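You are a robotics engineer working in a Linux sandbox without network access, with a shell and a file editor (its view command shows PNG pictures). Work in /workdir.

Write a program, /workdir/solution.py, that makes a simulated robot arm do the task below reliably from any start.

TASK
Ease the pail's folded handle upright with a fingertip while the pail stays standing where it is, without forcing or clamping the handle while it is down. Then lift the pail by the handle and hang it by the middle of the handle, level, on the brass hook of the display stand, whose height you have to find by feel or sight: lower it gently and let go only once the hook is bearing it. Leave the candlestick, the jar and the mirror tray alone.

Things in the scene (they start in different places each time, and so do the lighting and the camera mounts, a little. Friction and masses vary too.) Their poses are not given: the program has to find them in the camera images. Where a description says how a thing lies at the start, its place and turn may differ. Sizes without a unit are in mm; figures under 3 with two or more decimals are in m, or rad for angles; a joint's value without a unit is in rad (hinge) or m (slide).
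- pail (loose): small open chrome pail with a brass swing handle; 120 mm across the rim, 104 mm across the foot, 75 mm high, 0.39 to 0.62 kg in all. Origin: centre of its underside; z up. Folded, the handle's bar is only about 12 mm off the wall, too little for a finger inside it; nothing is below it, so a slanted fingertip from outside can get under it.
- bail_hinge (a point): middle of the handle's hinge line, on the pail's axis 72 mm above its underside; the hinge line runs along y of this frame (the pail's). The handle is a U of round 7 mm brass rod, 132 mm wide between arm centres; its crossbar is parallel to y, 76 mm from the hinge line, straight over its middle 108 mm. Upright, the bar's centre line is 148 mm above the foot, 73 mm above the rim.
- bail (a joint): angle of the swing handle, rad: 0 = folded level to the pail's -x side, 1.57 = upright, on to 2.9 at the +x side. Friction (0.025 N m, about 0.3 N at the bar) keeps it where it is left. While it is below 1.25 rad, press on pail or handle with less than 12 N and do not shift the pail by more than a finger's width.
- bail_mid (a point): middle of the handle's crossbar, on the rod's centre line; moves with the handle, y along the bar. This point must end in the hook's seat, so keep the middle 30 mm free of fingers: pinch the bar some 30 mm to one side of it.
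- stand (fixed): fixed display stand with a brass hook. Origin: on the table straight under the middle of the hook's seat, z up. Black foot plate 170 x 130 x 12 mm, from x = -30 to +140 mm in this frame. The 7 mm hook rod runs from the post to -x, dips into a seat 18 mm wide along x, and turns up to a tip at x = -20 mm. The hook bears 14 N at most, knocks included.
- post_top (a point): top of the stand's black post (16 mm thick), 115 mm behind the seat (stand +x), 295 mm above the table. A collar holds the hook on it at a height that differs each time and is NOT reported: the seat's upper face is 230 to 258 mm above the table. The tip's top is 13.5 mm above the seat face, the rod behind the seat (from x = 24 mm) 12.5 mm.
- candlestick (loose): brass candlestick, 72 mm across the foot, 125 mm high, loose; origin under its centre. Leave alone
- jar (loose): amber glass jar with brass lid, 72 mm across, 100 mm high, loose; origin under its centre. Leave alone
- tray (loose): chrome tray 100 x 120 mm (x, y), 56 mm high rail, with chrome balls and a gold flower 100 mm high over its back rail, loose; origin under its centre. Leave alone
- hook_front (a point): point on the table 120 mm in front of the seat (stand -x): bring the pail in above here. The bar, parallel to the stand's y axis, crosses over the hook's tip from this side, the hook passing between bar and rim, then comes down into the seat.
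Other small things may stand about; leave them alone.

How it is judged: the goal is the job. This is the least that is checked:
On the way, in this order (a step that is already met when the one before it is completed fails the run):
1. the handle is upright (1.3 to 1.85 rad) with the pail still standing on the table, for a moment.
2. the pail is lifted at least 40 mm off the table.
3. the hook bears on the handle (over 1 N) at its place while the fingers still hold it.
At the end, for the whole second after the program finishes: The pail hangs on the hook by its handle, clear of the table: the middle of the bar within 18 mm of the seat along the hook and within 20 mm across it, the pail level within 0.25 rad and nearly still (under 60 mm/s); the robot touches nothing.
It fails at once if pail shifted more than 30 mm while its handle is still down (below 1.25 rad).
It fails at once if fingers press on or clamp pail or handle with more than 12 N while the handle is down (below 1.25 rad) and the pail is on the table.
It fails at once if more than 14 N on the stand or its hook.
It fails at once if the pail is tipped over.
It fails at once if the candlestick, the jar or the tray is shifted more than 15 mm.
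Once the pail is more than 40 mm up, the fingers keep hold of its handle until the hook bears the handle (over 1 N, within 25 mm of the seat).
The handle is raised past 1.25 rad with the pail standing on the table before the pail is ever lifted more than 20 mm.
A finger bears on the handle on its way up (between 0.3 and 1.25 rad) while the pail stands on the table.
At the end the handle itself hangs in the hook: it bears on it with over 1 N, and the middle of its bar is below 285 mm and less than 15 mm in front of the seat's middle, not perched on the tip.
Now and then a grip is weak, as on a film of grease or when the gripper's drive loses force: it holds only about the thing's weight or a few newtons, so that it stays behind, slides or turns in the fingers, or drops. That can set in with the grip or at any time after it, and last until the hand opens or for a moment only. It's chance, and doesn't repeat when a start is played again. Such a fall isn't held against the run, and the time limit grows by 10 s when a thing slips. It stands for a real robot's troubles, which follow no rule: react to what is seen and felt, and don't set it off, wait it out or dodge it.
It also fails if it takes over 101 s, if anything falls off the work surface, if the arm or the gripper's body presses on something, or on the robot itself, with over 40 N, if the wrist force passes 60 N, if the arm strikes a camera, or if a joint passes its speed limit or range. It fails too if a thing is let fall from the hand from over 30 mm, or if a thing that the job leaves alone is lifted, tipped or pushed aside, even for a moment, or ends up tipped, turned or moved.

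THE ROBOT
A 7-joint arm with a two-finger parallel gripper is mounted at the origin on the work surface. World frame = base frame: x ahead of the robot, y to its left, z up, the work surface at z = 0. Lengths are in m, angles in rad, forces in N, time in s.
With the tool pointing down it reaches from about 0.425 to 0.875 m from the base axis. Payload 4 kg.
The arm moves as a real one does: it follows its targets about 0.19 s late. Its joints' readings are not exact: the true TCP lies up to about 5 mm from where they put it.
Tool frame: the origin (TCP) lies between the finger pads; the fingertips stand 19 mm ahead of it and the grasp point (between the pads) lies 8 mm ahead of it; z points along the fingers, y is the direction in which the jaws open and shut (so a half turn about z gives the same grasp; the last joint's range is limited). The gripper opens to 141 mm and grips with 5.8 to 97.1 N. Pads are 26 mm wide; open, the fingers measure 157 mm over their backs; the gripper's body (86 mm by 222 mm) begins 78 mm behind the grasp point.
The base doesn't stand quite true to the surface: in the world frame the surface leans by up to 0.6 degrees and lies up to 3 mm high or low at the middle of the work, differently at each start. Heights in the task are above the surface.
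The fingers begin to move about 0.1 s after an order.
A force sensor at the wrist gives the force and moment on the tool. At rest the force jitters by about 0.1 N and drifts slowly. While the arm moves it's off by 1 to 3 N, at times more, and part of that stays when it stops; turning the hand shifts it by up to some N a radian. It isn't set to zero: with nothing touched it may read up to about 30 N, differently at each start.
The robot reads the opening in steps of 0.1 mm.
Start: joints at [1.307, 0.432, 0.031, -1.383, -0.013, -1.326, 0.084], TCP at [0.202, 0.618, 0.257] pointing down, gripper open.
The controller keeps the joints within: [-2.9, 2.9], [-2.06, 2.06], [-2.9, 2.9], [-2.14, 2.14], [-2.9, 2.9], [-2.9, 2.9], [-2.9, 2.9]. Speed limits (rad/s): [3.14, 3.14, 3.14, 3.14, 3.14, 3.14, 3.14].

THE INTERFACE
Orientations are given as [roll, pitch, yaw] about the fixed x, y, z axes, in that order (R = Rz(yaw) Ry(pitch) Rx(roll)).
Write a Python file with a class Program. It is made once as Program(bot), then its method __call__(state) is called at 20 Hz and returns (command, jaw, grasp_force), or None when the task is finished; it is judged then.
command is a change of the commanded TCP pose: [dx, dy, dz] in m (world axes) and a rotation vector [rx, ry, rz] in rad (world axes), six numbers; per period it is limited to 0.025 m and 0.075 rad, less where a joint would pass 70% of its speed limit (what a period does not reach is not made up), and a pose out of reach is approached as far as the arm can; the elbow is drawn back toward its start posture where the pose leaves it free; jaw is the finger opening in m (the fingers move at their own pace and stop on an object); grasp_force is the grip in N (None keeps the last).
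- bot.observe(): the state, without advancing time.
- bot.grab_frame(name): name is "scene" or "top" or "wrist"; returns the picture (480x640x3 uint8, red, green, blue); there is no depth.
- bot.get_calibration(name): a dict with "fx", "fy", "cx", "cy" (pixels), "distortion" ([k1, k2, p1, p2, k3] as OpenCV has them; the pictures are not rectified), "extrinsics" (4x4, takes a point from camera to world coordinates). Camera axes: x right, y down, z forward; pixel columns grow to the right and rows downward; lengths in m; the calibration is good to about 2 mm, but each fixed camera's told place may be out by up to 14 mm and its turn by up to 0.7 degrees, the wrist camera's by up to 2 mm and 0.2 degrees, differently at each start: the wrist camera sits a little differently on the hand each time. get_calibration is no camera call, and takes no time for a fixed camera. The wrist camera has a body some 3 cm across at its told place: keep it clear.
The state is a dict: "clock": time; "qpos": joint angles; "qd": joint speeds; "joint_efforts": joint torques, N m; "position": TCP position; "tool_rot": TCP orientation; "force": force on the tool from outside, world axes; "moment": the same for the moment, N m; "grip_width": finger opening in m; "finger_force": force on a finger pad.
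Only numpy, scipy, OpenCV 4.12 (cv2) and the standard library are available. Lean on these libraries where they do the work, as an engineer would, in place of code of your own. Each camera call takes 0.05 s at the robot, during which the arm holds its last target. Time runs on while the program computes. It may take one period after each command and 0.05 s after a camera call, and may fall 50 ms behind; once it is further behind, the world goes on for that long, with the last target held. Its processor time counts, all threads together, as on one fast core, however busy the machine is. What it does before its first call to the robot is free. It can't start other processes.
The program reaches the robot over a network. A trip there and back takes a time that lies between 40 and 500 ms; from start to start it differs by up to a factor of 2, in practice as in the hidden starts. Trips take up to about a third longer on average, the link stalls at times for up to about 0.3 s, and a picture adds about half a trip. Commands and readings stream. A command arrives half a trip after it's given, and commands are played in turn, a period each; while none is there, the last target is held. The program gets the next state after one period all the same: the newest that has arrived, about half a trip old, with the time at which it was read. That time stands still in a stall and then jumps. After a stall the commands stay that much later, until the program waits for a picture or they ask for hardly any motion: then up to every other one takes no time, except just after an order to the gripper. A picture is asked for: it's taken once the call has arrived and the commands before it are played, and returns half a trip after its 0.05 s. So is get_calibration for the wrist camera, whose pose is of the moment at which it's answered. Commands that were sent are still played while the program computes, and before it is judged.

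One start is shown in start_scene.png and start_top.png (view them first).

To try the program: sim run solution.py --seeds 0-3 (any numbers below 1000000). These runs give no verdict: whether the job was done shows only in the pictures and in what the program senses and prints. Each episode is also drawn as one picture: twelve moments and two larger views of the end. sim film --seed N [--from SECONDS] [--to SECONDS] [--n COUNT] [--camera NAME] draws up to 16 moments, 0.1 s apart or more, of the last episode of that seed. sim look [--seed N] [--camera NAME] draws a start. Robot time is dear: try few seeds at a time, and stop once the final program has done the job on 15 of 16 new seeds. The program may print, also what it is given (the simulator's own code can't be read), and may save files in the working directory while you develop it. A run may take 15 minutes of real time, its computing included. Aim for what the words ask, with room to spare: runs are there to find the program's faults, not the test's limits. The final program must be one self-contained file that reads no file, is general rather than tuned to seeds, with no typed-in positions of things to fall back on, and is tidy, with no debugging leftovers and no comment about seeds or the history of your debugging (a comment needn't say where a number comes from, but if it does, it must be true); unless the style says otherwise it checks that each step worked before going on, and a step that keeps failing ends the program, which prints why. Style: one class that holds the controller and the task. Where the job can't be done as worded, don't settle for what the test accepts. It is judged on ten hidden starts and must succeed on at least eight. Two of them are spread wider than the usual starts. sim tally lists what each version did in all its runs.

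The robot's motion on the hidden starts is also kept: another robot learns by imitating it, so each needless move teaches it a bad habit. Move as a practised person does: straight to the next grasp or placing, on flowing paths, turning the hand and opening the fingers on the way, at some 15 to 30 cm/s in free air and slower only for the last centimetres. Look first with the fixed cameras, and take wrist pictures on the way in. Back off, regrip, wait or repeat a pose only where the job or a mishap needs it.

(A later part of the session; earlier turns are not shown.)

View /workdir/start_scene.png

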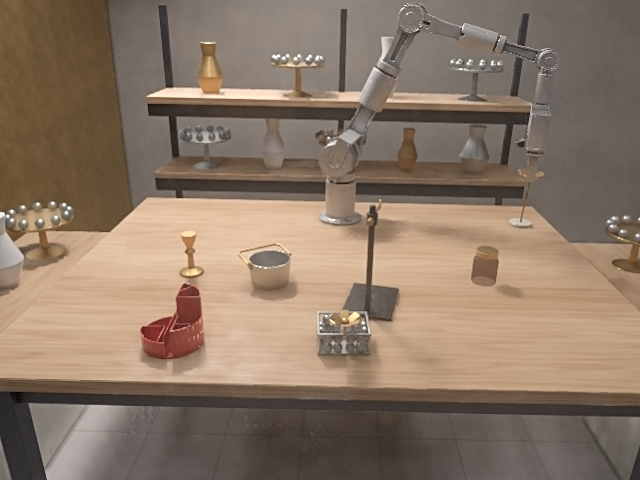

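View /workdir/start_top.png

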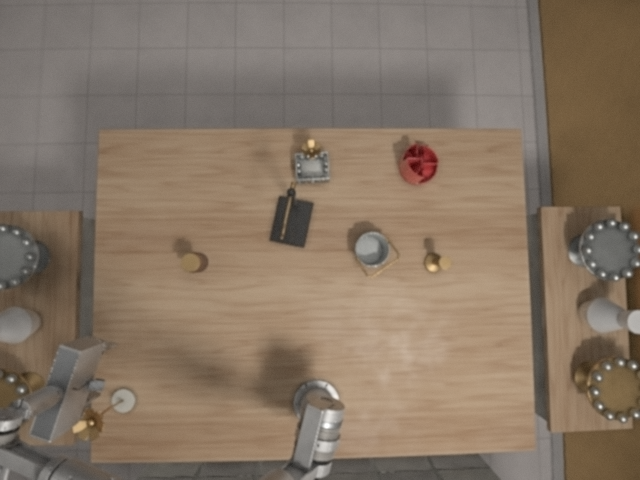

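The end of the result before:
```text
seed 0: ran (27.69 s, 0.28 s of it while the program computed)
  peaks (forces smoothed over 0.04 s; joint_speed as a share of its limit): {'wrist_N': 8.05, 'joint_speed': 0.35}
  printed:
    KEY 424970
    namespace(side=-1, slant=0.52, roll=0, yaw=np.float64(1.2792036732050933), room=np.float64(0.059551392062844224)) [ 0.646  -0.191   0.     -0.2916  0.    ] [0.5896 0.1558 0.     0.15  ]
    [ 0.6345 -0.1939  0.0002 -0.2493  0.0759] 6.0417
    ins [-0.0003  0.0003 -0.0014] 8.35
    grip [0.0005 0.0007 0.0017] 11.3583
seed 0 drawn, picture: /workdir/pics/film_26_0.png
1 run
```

View /workdir/pics/film_26_0.png

```bash
cd /workdir; cat > lg.py <<'E'
import pickle,sys,numpy as np,cv2
np.set_printoptions(precision=2,suppress=True,linewidth=190)
D=pickle.load(open('d/r%s.pkl'%sys.argv[1],'rb'));a,b,n=map(float,sys.argv[2:5])
f0=D['log'][0][0]['force'];m0=D['log'][0][0]['moment']
for s,aim,sq in D['log'][::int(n)]:
    if a<=s['clock']<=b: print('%.2f'%s['clock'],s['position']*1e3,(aim[:3]-s['position'])*1e3,'F',s['force']-f0,'M',s['moment']-m0,'w%.1f ff%.1f'%(s['grip_width']*1e3,s['finger_force']),sq)
P=[p['im'] for p in D['pics'][1:]]
while len(P)%3:P.append(P[0]*0)
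cv2.imwrite('a.png',np.vstack([np.hstack(P[i:i+3]) for i in range(0,len(P),3)])[...,::-1])
E
python3 lg.py 0 5 17.5 2; python3 lg.py 0 23.5 27 1
```

View /workdir/a.png

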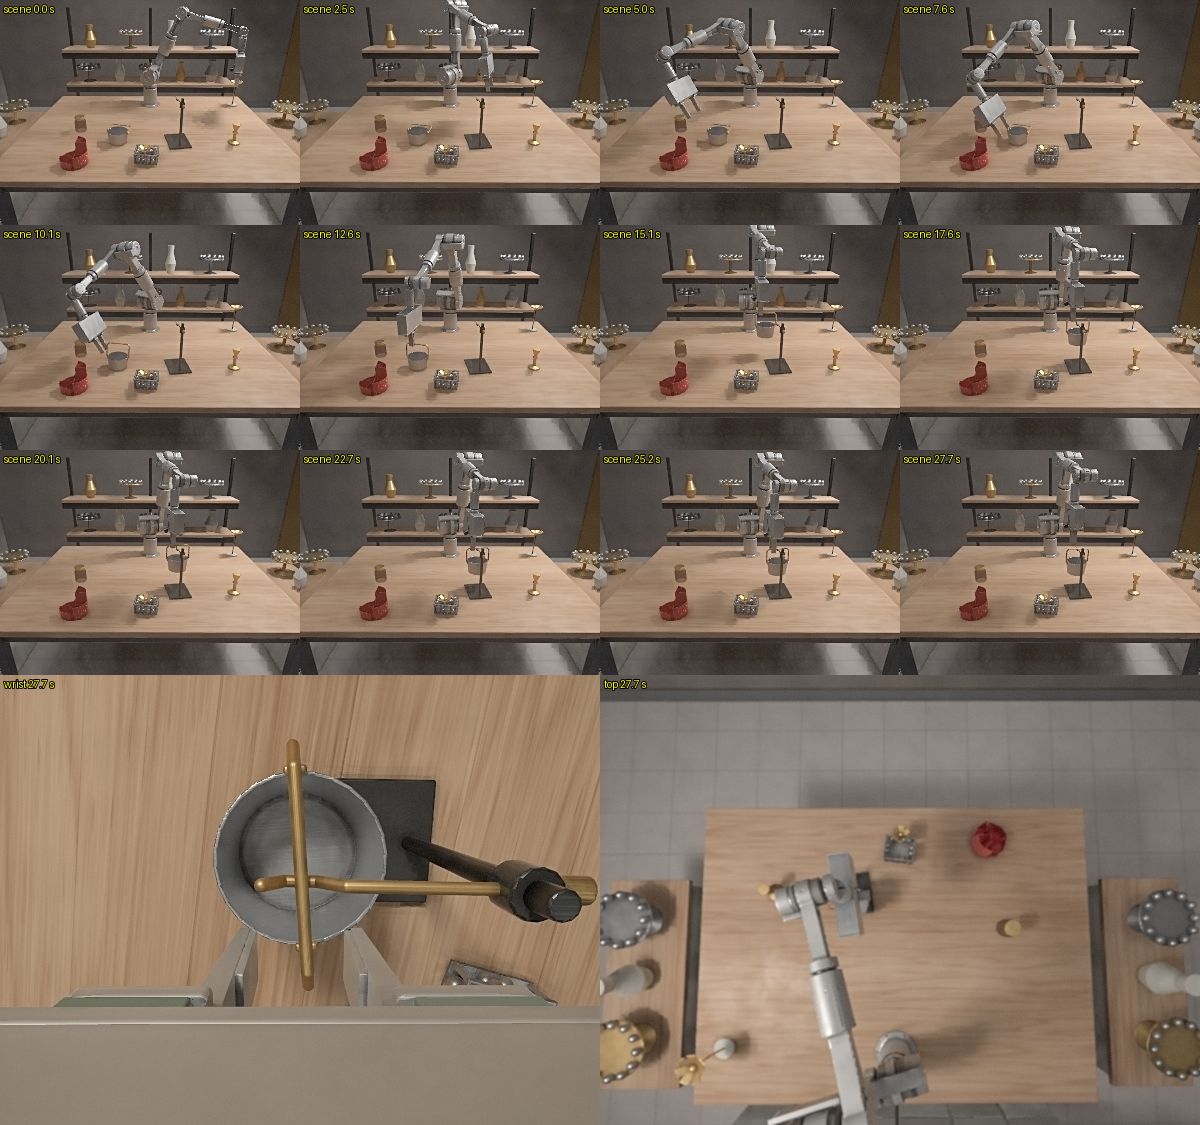

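```text
5.10 [ 602.41 -336.23  177.98] [ 2.5   1.35 -5.21] F [-0.9  -0.71  3.3 ] M [-0.88  0.3  -0.01] w104.0 ff0.0 8.0
5.19 [ 603.91 -336.34  177.35] [ 0.99  1.46 -4.58] F [-0.79 -1.32  4.  ] M [-0.87  0.32 -0.01] w104.0 ff0.0 8.0
5.29 [ 604.6  -335.58  176.34] [ 0.3   0.69 -3.57] F [-0.71 -0.67  3.64] M [-0.85  0.34 -0.  ] w104.0 ff0.0 8.0
5.39 [ 606.22 -335.52  175.09] [-1.31  0.64 -2.32] F [-0.81 -0.15  3.64] M [-0.87  0.34 -0.01] w104.0 ff0.0 8.0
5.50 [ 607.58 -334.9   174.43] [-2.67  0.02 -1.67] F [-0.81 -0.95  3.89] M [-0.87  0.34 -0.01] w104.0 ff0.0 8.0
5.59 [ 608.07 -333.7   174.77] [-3.17 -1.19 -2.  ] F [-1.02 -0.44  4.18] M [-0.86  0.33  0.01] w104.0 ff0.0 8.0
5.68 [ 608.05 -333.36  175.33] [-3.15 -1.52 -2.56] F [-0.04 -0.05  4.41] M [-0.83  0.29 -0.02] w104.0 ff0.0 8.0
5.79 [ 606.74 -335.13  175.72] [-1.84  0.25 -2.95] F [-0.4  -0.96  4.27] M [-0.86  0.33 -0.02] w104.0 ff0.0 8.0
5.89 [ 606.13 -335.97  175.98] [-1.23  1.09 -3.21] F [-0.45 -0.76  4.17] M [-0.86  0.32  0.01] w104.0 ff0.0 8.0
5.99 [ 605.86 -336.32  176.12] [-0.96  1.44 -3.35] F [-0.19 -0.28  3.97] M [-0.86  0.32 -0.01] w104.0 ff0.0 8.0
6.29 [ 605.75 -336.4   176.22] [ 0.12  0.8  -1.64] F [-0.45 -0.59  3.9 ] M [-0.85  0.31 -0.02] w104.0 ff0.0 8.0
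6.40 [ 605.73 -336.43  176.21] [ 0.53  4.97 -9.62] F [-0.37 -0.43  3.83] M [-0.86  0.34 -0.02] w104.0 ff0.0 8.0
6.51 [ 605.82 -336.21  175.77] [  1.13  12.19 -23.57] F [-0.97 -0.76  4.22] M [-0.85  0.31 -0.01] w104.0 ff0.0 8.0
6.61 [ 605.91 -335.04  172.73] [  1.83  19.29 -36.5 ] F [-0.68 -0.92  4.78] M [-0.84  0.29 -0.  ] w104.0 ff0.0 8.0
6.70 [ 605.57 -332.62  166.16] [  2.96  24.94 -45.5 ] F [ 0.86 -0.79  5.1 ] M [-0.86  0.32 -0.01] w104.0 ff0.0 8.0
6.80 [ 605.17 -329.01  156.5 ] [  4.26  28.19 -48.89] F [-1.04 -1.13  4.67] M [-0.8   0.33 -0.01] w104.0 ff0.0 8.0
6.91 [ 605.65 -321.76  141.33] [  4.82  26.08 -43.2 ] F [-1.98 -0.73  5.23] M [-0.91  0.35  0.  ] w104.0 ff0.0 8.0
7.00 [ 607.97 -311.71  127.29] [  3.6   20.41 -37.06] F [-0.74 -0.54  4.31] M [-0.88  0.33 -0.02] w104.0 ff0.0 8.0
7.10 [ 610.56 -300.93  113.44] [  2.11  13.96 -31.03] F [-0.51 -0.14  4.57] M [-0.87  0.33 -0.  ] w104.0 ff0.0 8.0
7.21 [ 612.2  -293.61  101.75] [  1.57  10.98 -27.14] F [-0.95  0.02  4.09] M [-0.85  0.31 -0.01] w104.0 ff0.0 8.0
7.30 [ 612.22 -291.07   93.39] [  2.6   12.55 -26.21] F [-0.99 -0.87  3.66] M [-0.88  0.3  -0.02] w104.0 ff0.0 8.0
7.40 [ 612.94 -287.4    85.14] [  2.6   11.68 -22.99] F [-0.98 -0.25  4.97] M [-0.86  0.3  -0.02] w104.0 ff0.0 8.0
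7.49 [ 613.73 -283.79   77.86] [  2.02   8.94 -17.29] F [-0.86 -0.04  4.87] M [-0.85  0.3  -0.  ] w104.0 ff0.0 8.0
7.60 [ 614.54 -279.8    69.94] [ 1.23  5.   -9.46] F [-0.67 -0.16  3.28] M [-0.86  0.3  -0.02] w104.0 ff0.0 8.0
7.70 [ 615.16 -276.84   64.67] [ 0.61  2.04 -4.19] F [-0.92 -0.12  3.19] M [-0.87  0.29  0.01] w104.0 ff0.0 8.0
7.81 [ 615.99 -274.46   61.97] [-0.22 -0.34 -1.49] F [-0.34  0.11  3.63] M [-0.84  0.28 -0.01] w104.0 ff0.0 8.0
7.90 [ 616.17 -274.09   61.11] [-0.41 -0.7  -0.63] F [-0.65 -0.17  4.32] M [-0.85  0.29  0.  ] w104.0 ff0.0 8.0
8.01 [ 615.99 -274.26   60.44] [-0.22 -0.54  0.04] F [-0.84 -0.69  4.11] M [-0.86  0.3  -0.  ] w104.0 ff0.0 8.0
8.10 [ 615.81 -274.4    60.02] [-0.04 -0.39  0.46] F [-0.55 -0.31  4.28] M [-0.86  0.29 -0.02] w104.0 ff0.0 8.0
8.19 [ 615.65 -274.49   59.65] [ 0.12 -0.31  0.83] F [-0.67 -0.3   4.27] M [-0.85  0.28 -0.01] w104.0 ff0.0 8.0
8.30 [ 615.51 -274.52   59.26] [ 0.26 -0.28  1.22] F [-0.6  -0.6   4.22] M [-0.86  0.3  -0.01] w104.0 ff0.0 8.0
8.40 [ 615.41 -274.49   58.93] [0.15 0.26 0.42] F [-0.83 -0.67  4.41] M [-0.85  0.3  -0.01] w104.0 ff0.0 8.0
8.50 [ 615.34 -274.43   58.63] [0.75 1.58 2.05] F [-0.68 -0.48  4.25] M [-0.87  0.3   0.01] w104.0 ff0.0 8.0
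8.60 [ 615.25 -274.36   58.47] [1.35 3.48 4.83] F [-0.76 -0.6   3.9 ] M [-0.87  0.31  0.02] w104.0 ff0.0 8.0
8.71 [ 615.33 -274.43   59.47] [0.94 4.61 7.26] F [-0.72 -0.89  4.37] M [-0.86  0.31 -0.01] w104.0 ff0.0 8.0
8.80 [ 615.11 -274.57   60.97] [0.3  4.96 9.6 ] F [-0.38 -0.38  3.64] M [-0.86  0.29 -0.  ] w103.8 ff0.0 8.0
8.91 [ 615.09 -274.14   63.83] [-0.45  4.57 11.07] F [-0.84 -1.01  3.96] M [-0.87  0.29 -0.01] w102.7 ff0.0 8.0
9.00 [ 615.84 -272.99   66.91] [-1.7   3.36 13.22] F [-0.97 -1.08  4.39] M [-0.86  0.3   0.02] w100.7 ff0.0 8.0
9.10 [ 615.8  -271.42   70.54] [-1.68  1.6  15.47] F [-2.01 -1.32  2.84] M [-1.09  0.42  0.09] w97.8 ff0.6 8.0
9.21 [ 615.04 -270.49   75.26] [-0.29  0.32 16.67] F [-1.99 -2.    2.73] M [-1.01  0.38  0.08] w94.0 ff0.2 8.0
9.31 [ 613.95 -270.16   80.07] [ 2.18 -0.52 17.64] F [-1.04 -1.5   2.74] M [-1.05  0.34  0.05] w89.6 ff0.5 8.0
9.41 [ 612.62 -269.96   84.95] [ 5.72 -1.38 18.25] F [-1.57 -0.78  3.54] M [-1.05  0.35  0.03] w84.7 ff0.4 8.0
9.45 [ 612.48 -270.11   87.3 ] [ 8.97 -1.98 20.88] F [-1.53 -0.33  3.4 ] M [-0.99  0.39  0.04] w82.5 ff0.3 8.0
9.61 [ 614.76 -272.07   97.11] [10.69 -0.77 15.27] F [-0.26 -1.04  4.46] M [-0.95  0.4   0.05] w73.7 ff0.3 8.0
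9.70 [ 616.69 -273.08  102.1 ] [11.82 -0.1  13.64] F [-1.27 -0.42  3.  ] M [-0.96  0.39  0.05] w68.6 ff0.3 8.0
9.81 [ 619.68 -274.16  107.4 ] [ 7.48  1.58 11.52] F [-1.49 -0.75  3.11] M [-0.99  0.39  0.04] w61.8 ff0.4 8.0
9.90 [ 623.   -274.99  111.78] [-0.34  4.48 10.76] F [-2.05 -0.63  2.88] M [-1.04  0.4   0.04] w55.3 ff0.5 8.0
10.01 [ 626.55 -274.93  115.99] [-6.28  9.8  11.23] F [-1.26 -1.19  2.54] M [-1.17  0.36  0.01] w49.0 ff0.5 8.0
10.10 [ 626.53 -273.78  118.41] [-5.46 17.62 14.61] F [-1.21 -0.43  2.2 ] M [-1.03  0.43  0.07] w46.3 ff0.4 8.0
10.19 [ 625.41 -272.55  123.07] [-2.51 26.49 16.09] F [-1.51 -0.6   3.95] M [-0.99  0.35  0.02] w45.7 ff0.2 8.0
10.31 [ 622.59 -267.23  127.64] [ 2.15 31.22 17.63] F [-1.42 -2.29  3.14] M [-0.87  0.32  0.01] w45.4 ff0.0 8.0
10.41 [ 622.39 -259.08  132.66] [ 3.88 31.44 17.69] F [-2.16 -0.35  3.41] M [-0.73  0.26 -0.  ] w45.1 ff0.0 8.0
10.48 [ 623.27 -251.31  136.91] [ 3.73 27.7  15.9 ] F [-0.   -0.82  2.8 ] M [-0.56  0.2   0.  ] w44.8 ff0.0 8.0
10.60 [ 625.79 -237.49  143.79] [ 1.33 14.53  9.41] F [-0.97 -1.76  1.72] M [-0.48  0.27  0.04] w44.4 ff0.2 8.0
10.70 [ 630.1  -220.08  149.18] [-2.98 -2.88  4.02] F [ 0.56 -1.21  2.86] M [-0.28  0.18  0.03] w44.2 ff0.2 8.0
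10.79 [ 631.4  -211.1   152.75] [ -4.27 -11.86   0.45] F [-1.91  0.3   0.99] M [ 0.02  0.04 -0.01] w44.1 ff0.0 8.0
10.89 [ 631.6  -210.6   154.82] [ -4.48 -12.36  -1.62] F [0.02 1.14 0.48] M [0.08 0.01 0.01] w44.0 ff0.0 8.0
11.00 [ 630.04 -215.29  155.07] [-2.92 -7.67 -1.87] F [-0.45  0.04 -0.38] M [-0.01  0.04  0.02] w44.0 ff0.0 8.0
11.10 [ 628.5  -219.41  154.95] [-1.38 -3.55 -1.75] F [-0.8  -0.66 -0.34] M [-0.02  0.07  0.  ] w44.0 ff0.0 8.0
11.20 [ 627.82 -221.47  154.89] [-0.69 -1.49 -1.69] F [-1.12  0.41 -0.43] M [-0.01  0.03  0.02] w44.0 ff0.0 8.0
11.30 [ 627.63 -222.18  154.86] [-0.51 -0.78 -1.66] F [-0.96 -0.02 -0.1 ] M [0.   0.05 0.02] w44.0 ff0.0 8.0
11.40 [ 627.65 -222.26  154.85] [-0.03 -0.02 -0.  ] F [-0.88  0.08 -0.19] M [-0.01  0.04  0.02] w44.0 ff0.0 8.0
11.51 [ 627.63 -222.45  154.85] [-0.    0.16  0.  ] F [-0.78  0.25 -0.52] M [0.02 0.05 0.01] w44.0 ff0.0 8.0
11.59 [ 627.57 -222.65  154.87] [ 0.05  0.36 -0.01] F [-0.8   0.38 -0.12] M [0.01 0.04 0.02] w43.0 ff0.0 8.0
11.69 [ 627.44 -222.86  154.88] [ 0.19  0.57 -0.02] F [-1.35  0.35  0.61] M [0.08 0.17 0.02] w32.0 ff0.3 8.0
11.80 [ 627.35 -223.05  154.89] [ 0.28  0.76 -0.03] F [-1.08  0.53  0.31] M [0.07 0.15 0.03] w17.0 ff0.2 8.0
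11.91 [ 627.35 -223.08  154.96] [ 0.28  0.8  -0.11] F [-0.98  0.76  1.54] M [ 0.14  0.18 -0.  ] w6.7 ff8.0 70.0
12.01 [ 627.39 -223.14  154.95] [ 0.23  0.85 -0.1 ] F [-0.71  0.24  1.1 ] M [0.06 0.12 0.03] w6.7 ff8.0 70.0
12.11 [ 627.39 -223.18  154.95] [ 0.23  0.89 -0.1 ] F [-0.41  1.13  1.12] M [0.25 0.04 0.01] w5.7 ff70.0 70.0
12.21 [ 627.39 -223.18  154.96] [ 0.23  0.9  -0.11] F [-0.4   1.24  1.03] M [ 0.26  0.02 -0.01] w5.7 ff70.0 70.0
12.29 [ 627.37 -223.23  154.96] [ 0.25  0.94 -0.06] F [-0.34  1.53  0.79] M [ 0.3  -0.02 -0.01] w5.7 ff70.0 70.0
12.41 [ 627.31 -223.33  154.96] [0.31 1.04 0.69] F [-0.5   1.79  0.67] M [ 0.33 -0.01 -0.01] w5.7 ff70.0 70.0
12.50 [ 627.28 -223.43  154.96] [0.34 1.14 3.41] F [-0.37  1.87  0.69] M [0.35 0.02 0.01] w5.7 ff70.0 70.0
12.61 [ 627.24 -223.59  154.96] [-0.16  1.55  8.68] F [-0.23  1.75  0.42] M [ 0.31 -0.03  0.01] w5.7 ff70.0 70.0
12.71 [ 627.2  -223.68  154.97] [-3.47  3.16 15.81] F [-0.17  1.59  0.29] M [ 0.32 -0.04  0.01] w5.7 ff70.0 70.0
12.81 [ 626.89 -223.61  155.  ] [-11.58   6.98  23.48] F [ 0.02  1.38 -2.69] M [ 0.18 -0.02 -0.01] w5.7 ff70.0 70.0
12.91 [ 624.82 -223.28  157.42] [-22.94  13.03  28.63] F [-0.39 -0.45 -7.02] M [-0.3   0.05  0.  ] w5.7 ff70.0 70.0
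13.00 [ 622.06 -222.77  164.32] [-36.25  20.52  29.21] F [-0.37 -0.84 -6.27] M [-0.13  0.09  0.01] w5.8 ff69.9 70.0
13.08 [ 619.13 -221.71  173.33] [-49.71  28.16  27.63] F [ 0.92  0.07 -4.15] M [-0.14  0.07  0.01] w5.8 ff70.0 70.0
13.21 [ 606.51 -216.82  184.1 ] [-53.18  32.53  24.26] F [ 0.89 -0.77 -4.9 ] M [-0.22 -0.13 -0.01] w5.7 ff70.0 70.0
13.31 [ 591.46 -209.81  191.77] [-53.87  35.39  23.94] F [-0.13 -0.59 -5.85] M [-0.25  0.11  0.01] w5.7 ff70.0 70.0
13.40 [ 575.85 -201.1   198.73] [-53.56  37.24  24.28] F [-0.08  0.19 -5.66] M [-0.12  0.11 -0.01] w5.8 ff70.0 70.0
13.51 [ 558.68 -190.85  206.94] [-51.14  38.33  23.3 ] F [-1.29  1.12 -5.69] M [-0.13  0.13  0.01] w5.8 ff70.0 70.0
13.60 [ 544.47 -181.84  213.91] [-50.98  41.55  23.47] F [-1.09  0.51 -6.64] M [-0.13  0.08  0.03] w5.7 ff70.0 70.0
13.71 [ 527.73 -170.63  221.95] [-47.4   43.57  22.43] F [-2.14 -0.04 -5.69] M [-0.16  0.13  0.01] w5.7 ff70.0 70.0
13.81 [ 512.8  -159.54  229.29] [-44.49  46.81  21.9 ] F [-2.45 -0.93 -4.83] M [-0.17  0.15  0.02] w5.7 ff70.0 70.0
13.90 [ 499.71 -148.6   235.93] [-41.94  51.36  21.82] F [-2.59 -1.01 -5.07] M [-0.15  0.14 -0.  ] w5.7 ff70.0 70.0
14.00 [ 486.07 -136.05  243.05] [-37.01  55.49  20.89] F [-2.2   0.87 -3.78] M [-0.13  0.12  0.01] w5.7 ff70.0 70.0
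14.09 [ 474.25 -124.16  249.42] [-31.68  61.37  20.21] F [-3.26  0.48 -3.9 ] M [-0.16  0.17  0.02] w5.7 ff70.0 70.0
14.21 [ 461.05 -107.53  257.16] [-22.39  63.39  17.57] F [-1.46 -0.24 -4.97] M [-0.19  0.18  0.01] w5.7 ff70.0 70.0
14.29 [453.44 -93.76 262.3 ] [-15.94  68.81  16.8 ] F [-2.17  0.22 -4.38] M [-0.17  0.2   0.02] w5.7 ff70.0 70.0
14.40 [446.02 -73.77 268.03] [-6.9  68.16 14.68] F [-1.94 -1.48 -5.52] M [-0.13  0.18  0.02] w5.7 ff70.0 70.0
14.48 [442.01 -57.72 272.03] [ 1.27 71.23 13.53] F [-3.19  0.53 -4.56] M [-0.15  0.18  0.03] w5.7 ff69.9 70.0
14.60 [439.31 -34.53 277.07] [10.38 66.68 10.63] F [-3.26  0.38 -5.12] M [-0.15  0.21  0.03] w5.7 ff70.0 70.0
14.70 [438.55 -13.82 279.59] [19.42 63.99  9.64] F [-2.71  0.07 -5.74] M [-0.14  0.08  0.01] w5.7 ff70.0 70.0
14.81 [440.21   7.28 282.54] [27.54 60.19  7.7 ] F [-3.99  1.01 -4.45] M [-0.1   0.33  0.02] w5.7 ff69.9 70.0
14.90 [445.93  23.72 286.39] [32.52 60.01  4.43] F [-4.73 -0.65 -5.78] M [-0.11  0.25  0.02] w5.8 ff69.9 70.0
15.01 [454.85  42.83 288.8 ] [33.35 54.38  2.29] F [-4.06 -0.93 -5.77] M [-0.07  0.1   0.01] w5.7 ff70.0 70.0
15.10 [463.43  58.32 289.84] [31.47 47.6   1.34] F [-4.2   1.28 -4.2 ] M [-0.1   0.18  0.01] w5.7 ff70.0 70.0
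15.19 [472.67  73.28 290.33] [25.24 36.43  0.87] F [-2.49  0.72 -4.6 ] M [-0.06  0.13  0.01] w5.8 ff70.0 70.0
15.29 [482.72  87.79 290.62] [15.83 22.71  0.58] F [-3.64  1.17 -5.78] M [-0.01  0.12  0.03] w5.8 ff70.0 70.0
15.40 [492.15  99.74 290.73] [ 6.43 10.79  0.47] F [-2.6   0.69 -4.61] M [ 0.09 -0.04  0.  ] w5.8 ff70.0 70.0
15.49 [495.9  105.53 290.83] [2.68 5.   0.37] F [-3.45 -0.   -4.71] M [-0.09 -0.02 -0.01] w5.7 ff70.0 70.0
15.60 [497.37 109.4  290.74] [1.21 1.13 0.46] F [-3.44  0.29 -5.22] M [0.06 0.19 0.02] w5.8 ff69.9 70.0
15.70 [497.78 109.5  290.83] [0.8  1.03 0.37] F [-3.39 -0.09 -5.26] M [-0.12  0.1   0.03] w5.7 ff70.0 70.0
16.18 [497.29 109.05 290.98] [ 0.88  0.38 -0.1 ] F [-4.    0.01 -5.29] M [-0.1   0.14 -0.01] w5.7 ff70.0 70.0
16.29 [497.81 109.32 291.  ] [ 2.31  0.42 -0.1 ] F [-3.72 -0.14 -5.19] M [-0.09  0.11  0.01] w5.8 ff70.0 70.0
16.38 [498.06 109.45 290.99] [ 7.    1.11 -0.08] F [-4.2  -0.16 -5.16] M [-0.09  0.16  0.  ] w5.7 ff70.0 70.0
16.49 [498.92 109.63 290.98] [14.05  2.22 -0.04] F [-4.15 -0.01 -5.29] M [-0.13  0.17  0.02] w5.7 ff70.0 70.0
16.59 [501.   110.03 290.97] [21.53  3.38  0.01] F [-4.14 -0.18 -5.63] M [-0.11  0.13 -0.01] w5.7 ff70.0 70.0
16.68 [503.86 110.6  291.  ] [28.53  4.42  0.01] F [-5.24 -0.02 -5.17] M [-0.13  0.27  0.03] w5.7 ff69.9 70.0
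16.78 [509.76 111.83 291.02] [32.51  4.8   0.03] F [-4.48  0.02 -5.23] M [-0.12  0.19  0.01] w5.7 ff69.9 70.0
16.88 [517.43 113.38 291.02] [34.7   4.87  0.07] F [-3.19 -0.5  -4.96] M [-0.15  0.17  0.01] w5.7 ff70.0 70.0
16.99 [527.11 115.2  290.95] [34.84  4.65  0.17] F [-3.84 -0.27 -5.2 ] M [-0.08  0.15  0.04] w5.7 ff70.0 70.0
17.09 [536.77 116.44 291.01] [34.23  4.89  0.14] F [-3.55 -0.45 -4.52] M [-0.13  0.12  0.02] w5.7 ff70.0 70.0
17.18 [545.71 117.79 291.07] [32.06  4.64  0.11] F [-4.46  0.34 -5.31] M [-0.12  0.12  0.02] w5.7 ff70.0 70.0
17.28 [555.4  119.6  291.11] [26.    3.43  0.09] F [-4.08  0.06 -5.19] M [-0.1   0.12  0.  ] w5.7 ff70.0 70.0
17.39 [565.42 121.53 291.14] [17.1   1.68  0.06] F [-3.57 -0.05 -5.58] M [-0.1   0.09  0.  ] w5.8 ff70.0 70.0
17.48 [572.92 122.91 291.12] [9.7  0.33 0.08] F [-3.04  0.34 -6.17] M [-0.09  0.1   0.02] w5.7 ff70.0 70.0
23.52 [583.15 123.51 262.21] [-0.92 -1.49 -2.92] F [-3.91  0.41 -5.18] M [-0.13  0.14  0.04] w5.7 ff70.0 70.0
23.57 [583.15 123.51 261.91] [-0.92 -1.49 -2.91] F [-3.48 -0.01 -5.16] M [-0.11  0.14  0.02] w5.7 ff70.0 70.0
23.61 [583.15 123.51 261.66] [-0.92 -1.48 -2.96] F [-3.63 -0.1  -5.3 ] M [-0.12  0.13  0.01] w5.7 ff70.0 70.0
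23.68 [583.16 123.5  261.34] [-0.93 -1.48 -2.94] F [-4.38 -0.25 -4.03] M [-0.1   0.18  0.03] w5.7 ff70.0 70.0
23.72 [583.18 123.51 261.25] [-0.95 -1.48 -2.86] F [-4.4  -0.17 -3.18] M [-0.06  0.22  0.05] w5.7 ff70.0 70.0
23.77 [583.24 123.51 261.14] [-1.01 -1.48 -2.75] F [-4.49  0.09 -2.1 ] M [-0.03  0.26  0.02] w5.7 ff70.0 70.0
23.81 [583.35 123.52 261.07] [0. 0. 0.] F [-3.97 -0.05 -1.71] M [-0.02  0.26  0.02] w5.7 ff70.0 70.0
24.38 [583.57 123.48 260.31] [-0.22  0.04  0.76] F [-6.45 -0.42  7.41] M [0.16 0.8  0.11] w5.8 ff69.9 70.0
24.43 [583.58 123.48 260.31] [-0.22  0.04  0.76] F [-6.32 -0.5   7.49] M [0.14 0.81 0.1 ] w5.8 ff69.9 70.0
24.48 [583.58 123.48 260.31] [-0.22  0.04  0.76] F [-6.38 -0.41  7.34] M [0.16 0.81 0.09] w5.8 ff69.9 70.0
24.50 [583.57 123.48 260.31] [-0.22  0.04  0.76] F [-6.44 -0.53  7.48] M [0.16 0.8  0.1 ] w5.8 ff69.9 70.0
24.58 [584.29 123.62 259.7 ] [-0.94 -0.1   1.37] F [-3.43 -0.08  0.69] M [0.05 0.1  0.  ] w9.7 ff0.0 70.0
24.64 [584.68 123.84 258.71] [-1.33 -0.31  2.36] F [-3.64  0.36 -0.18] M [0.07 0.12 0.02] w16.7 ff0.0 70.0
24.68 [584.66 123.86 258.52] [-1.31 -0.34  2.55] F [-3.91  0.12  0.27] M [0.05 0.13 0.02] w21.1 ff0.0 70.0
24.74 [584.55 123.84 258.26] [-1.2  -0.31  2.81] F [-4.21 -0.26  0.13] M [0.06 0.14 0.01] w30.4 ff0.0 70.0
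24.78 [584.51 123.92 258.19] [-1.16 -0.4   2.88] F [-4.25  0.04  0.14] M [0.05 0.14 0.03] w35.7 ff0.0 70.0
24.82 [584.49 124.01 258.16] [-1.13 -0.49  2.91] F [-3.99  0.25 -0.05] M [0.07 0.15 0.03] w38.2 ff0.0 70.0
24.88 [584.26 123.85 258.15] [-0.91 -0.33  2.92] F [-3.99  0.2   0.18] M [0.05 0.15 0.03] w39.4 ff0.0 70.0
24.92 [584.09 123.74 258.16] [-0.73 -0.22  3.  ] F [-4.    0.02  0.04] M [0.04 0.14 0.01] w39.8 ff0.0 70.0
24.99 [583.8  123.61 258.17] [-0.45 -0.09  3.38] F [-4.08 -0.27  0.01] M [0.05 0.14 0.01] w40.0 ff0.0 70.0
25.04 [583.65 123.56 258.18] [-0.3  -0.04  4.4 ] F [-3.84 -0.2  -0.11] M [0.06 0.13 0.02] w40.0 ff0.0 70.0
25.08 [583.56 123.52 258.18] [-0.21  0.    6.35] F [-3.85  0.   -0.21] M [0.05 0.13 0.03] w40.0 ff0.0 70.0
25.12 [583.45 123.56 258.18] [-0.09 -0.04  9.48] F [-3.91 -0.15 -0.06] M [0.04 0.13 0.02] w40.0 ff0.0 70.0
25.18 [583.28 123.56 258.18] [ 0.07 -0.04 13.85] F [-3.85 -0.17 -0.12] M [0.06 0.12 0.01] w40.0 ff0.0 70.0
25.23 [583.01 123.49 258.18] [ 0.34  0.03 19.37] F [-3.49 -0.5   0.05] M [0.06 0.12 0.01] w40.0 ff0.0 70.0
25.29 [582.41 123.32 258.18] [ 0.94  0.21 25.65] F [-3.61 -0.13  0.1 ] M [0.06 0.11 0.03] w40.0 ff0.0 70.0
25.34 [581.6  123.08 258.27] [ 1.75  0.44 32.06] F [-4.61 -0.19 -0.62] M [0.05 0.12 0.02] w40.0 ff0.0 70.0
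25.38 [580.99 122.9  259.11] [ 2.36  0.62 37.3 ] F [-4.43 -0.04 -0.96] M [0.07 0.13 0.03] w40.0 ff0.0 70.0
25.42 [580.73 122.81 260.42] [ 2.62  0.71 41.15] F [-4.02  0.43 -0.54] M [0.06 0.14 0.01] w40.0 ff0.0 70.0
25.48 [580.96 122.9  264.54] [ 2.39  0.63 40.99] F [-3.61  0.18 -1.27] M [0.04 0.11 0.01] w40.0 ff0.0 70.0
25.53 [581.53 123.06 269.56] [ 1.82  0.47 38.7 ] F [-3.46 -0.93 -1.27] M [0.05 0.11 0.02] w40.0 ff0.0 70.0
25.58 [582.2  123.24 275.6 ] [ 1.16  0.29 34.31] F [-2.47 -0.55 -1.23] M [0.07 0.11 0.03] w40.0 ff0.0 70.0
25.63 [582.87 123.27 281.98] [ 0.48  0.25 28.74] F [-4.   -0.62 -0.2 ] M [0.04 0.11 0.01] w40.0 ff0.0 70.0
25.68 [583.3  123.4  288.13] [ 0.05  0.13 22.89] F [-5.24 -0.2   0.55] M [0.03 0.1  0.01] w40.0 ff0.0 70.0
25.74 [583.41 123.7  294.39] [-0.06 -0.18 16.68] F [-4.42  0.3   1.24] M [0.06 0.11 0.02] w40.0 ff0.0 70.0
25.77 [583.41 123.81 296.68] [-0.06 -0.29 14.39] F [-3.7   0.44  1.54] M [0.05 0.13 0.02] w40.0 ff0.0 70.0
25.78 [583.4  123.86 298.07] [-0.05 -0.34 13.  ] F [-3.94  0.51  0.46] M [0.06 0.13 0.01] w40.0 ff0.0 70.0
25.78 [583.4  123.86 298.07] [-0.05 -0.34 13.  ] F [-3.94  0.51  0.46] M [0.06 0.13 0.01] w40.0 ff0.0 70.0
25.78 [583.4  123.86 298.07] [-0.05 -0.34 13.  ] F [-3.94  0.51  0.46] M [0.06 0.13 0.01] w40.0 ff0.0 70.0
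25.99 [583.11 123.79 306.68] [ 0.24 -0.27  4.39] F [-4.09 -0.19  0.47] M [0.05 0.13 0.03] w40.0 ff0.0 70.0
26.04 [583.06 123.71 307.21] [ 0.29 -0.19  3.86] F [-3.86 -0.34  0.33] M [0.05 0.12 0.02] w40.0 ff0.0 70.0
26.09 [583.03 123.64 307.53] [ 0.32 -0.12  3.54] F [-3.76 -0.2   0.29] M [0.04 0.12 0.02] w40.0 ff0.0 70.0
26.14 [583.03 123.59 307.72] [ 0.32 -0.06  3.35] F [-3.53 -0.17 -0.1 ] M [0.03 0.12 0.02] w40.0 ff0.0 70.0
26.18 [583.03 123.55 307.84] [0. 0. 0.] F [-3.77 -0.14 -0.01] M [0.06 0.13 0.01] w40.0 ff0.0 70.0
```

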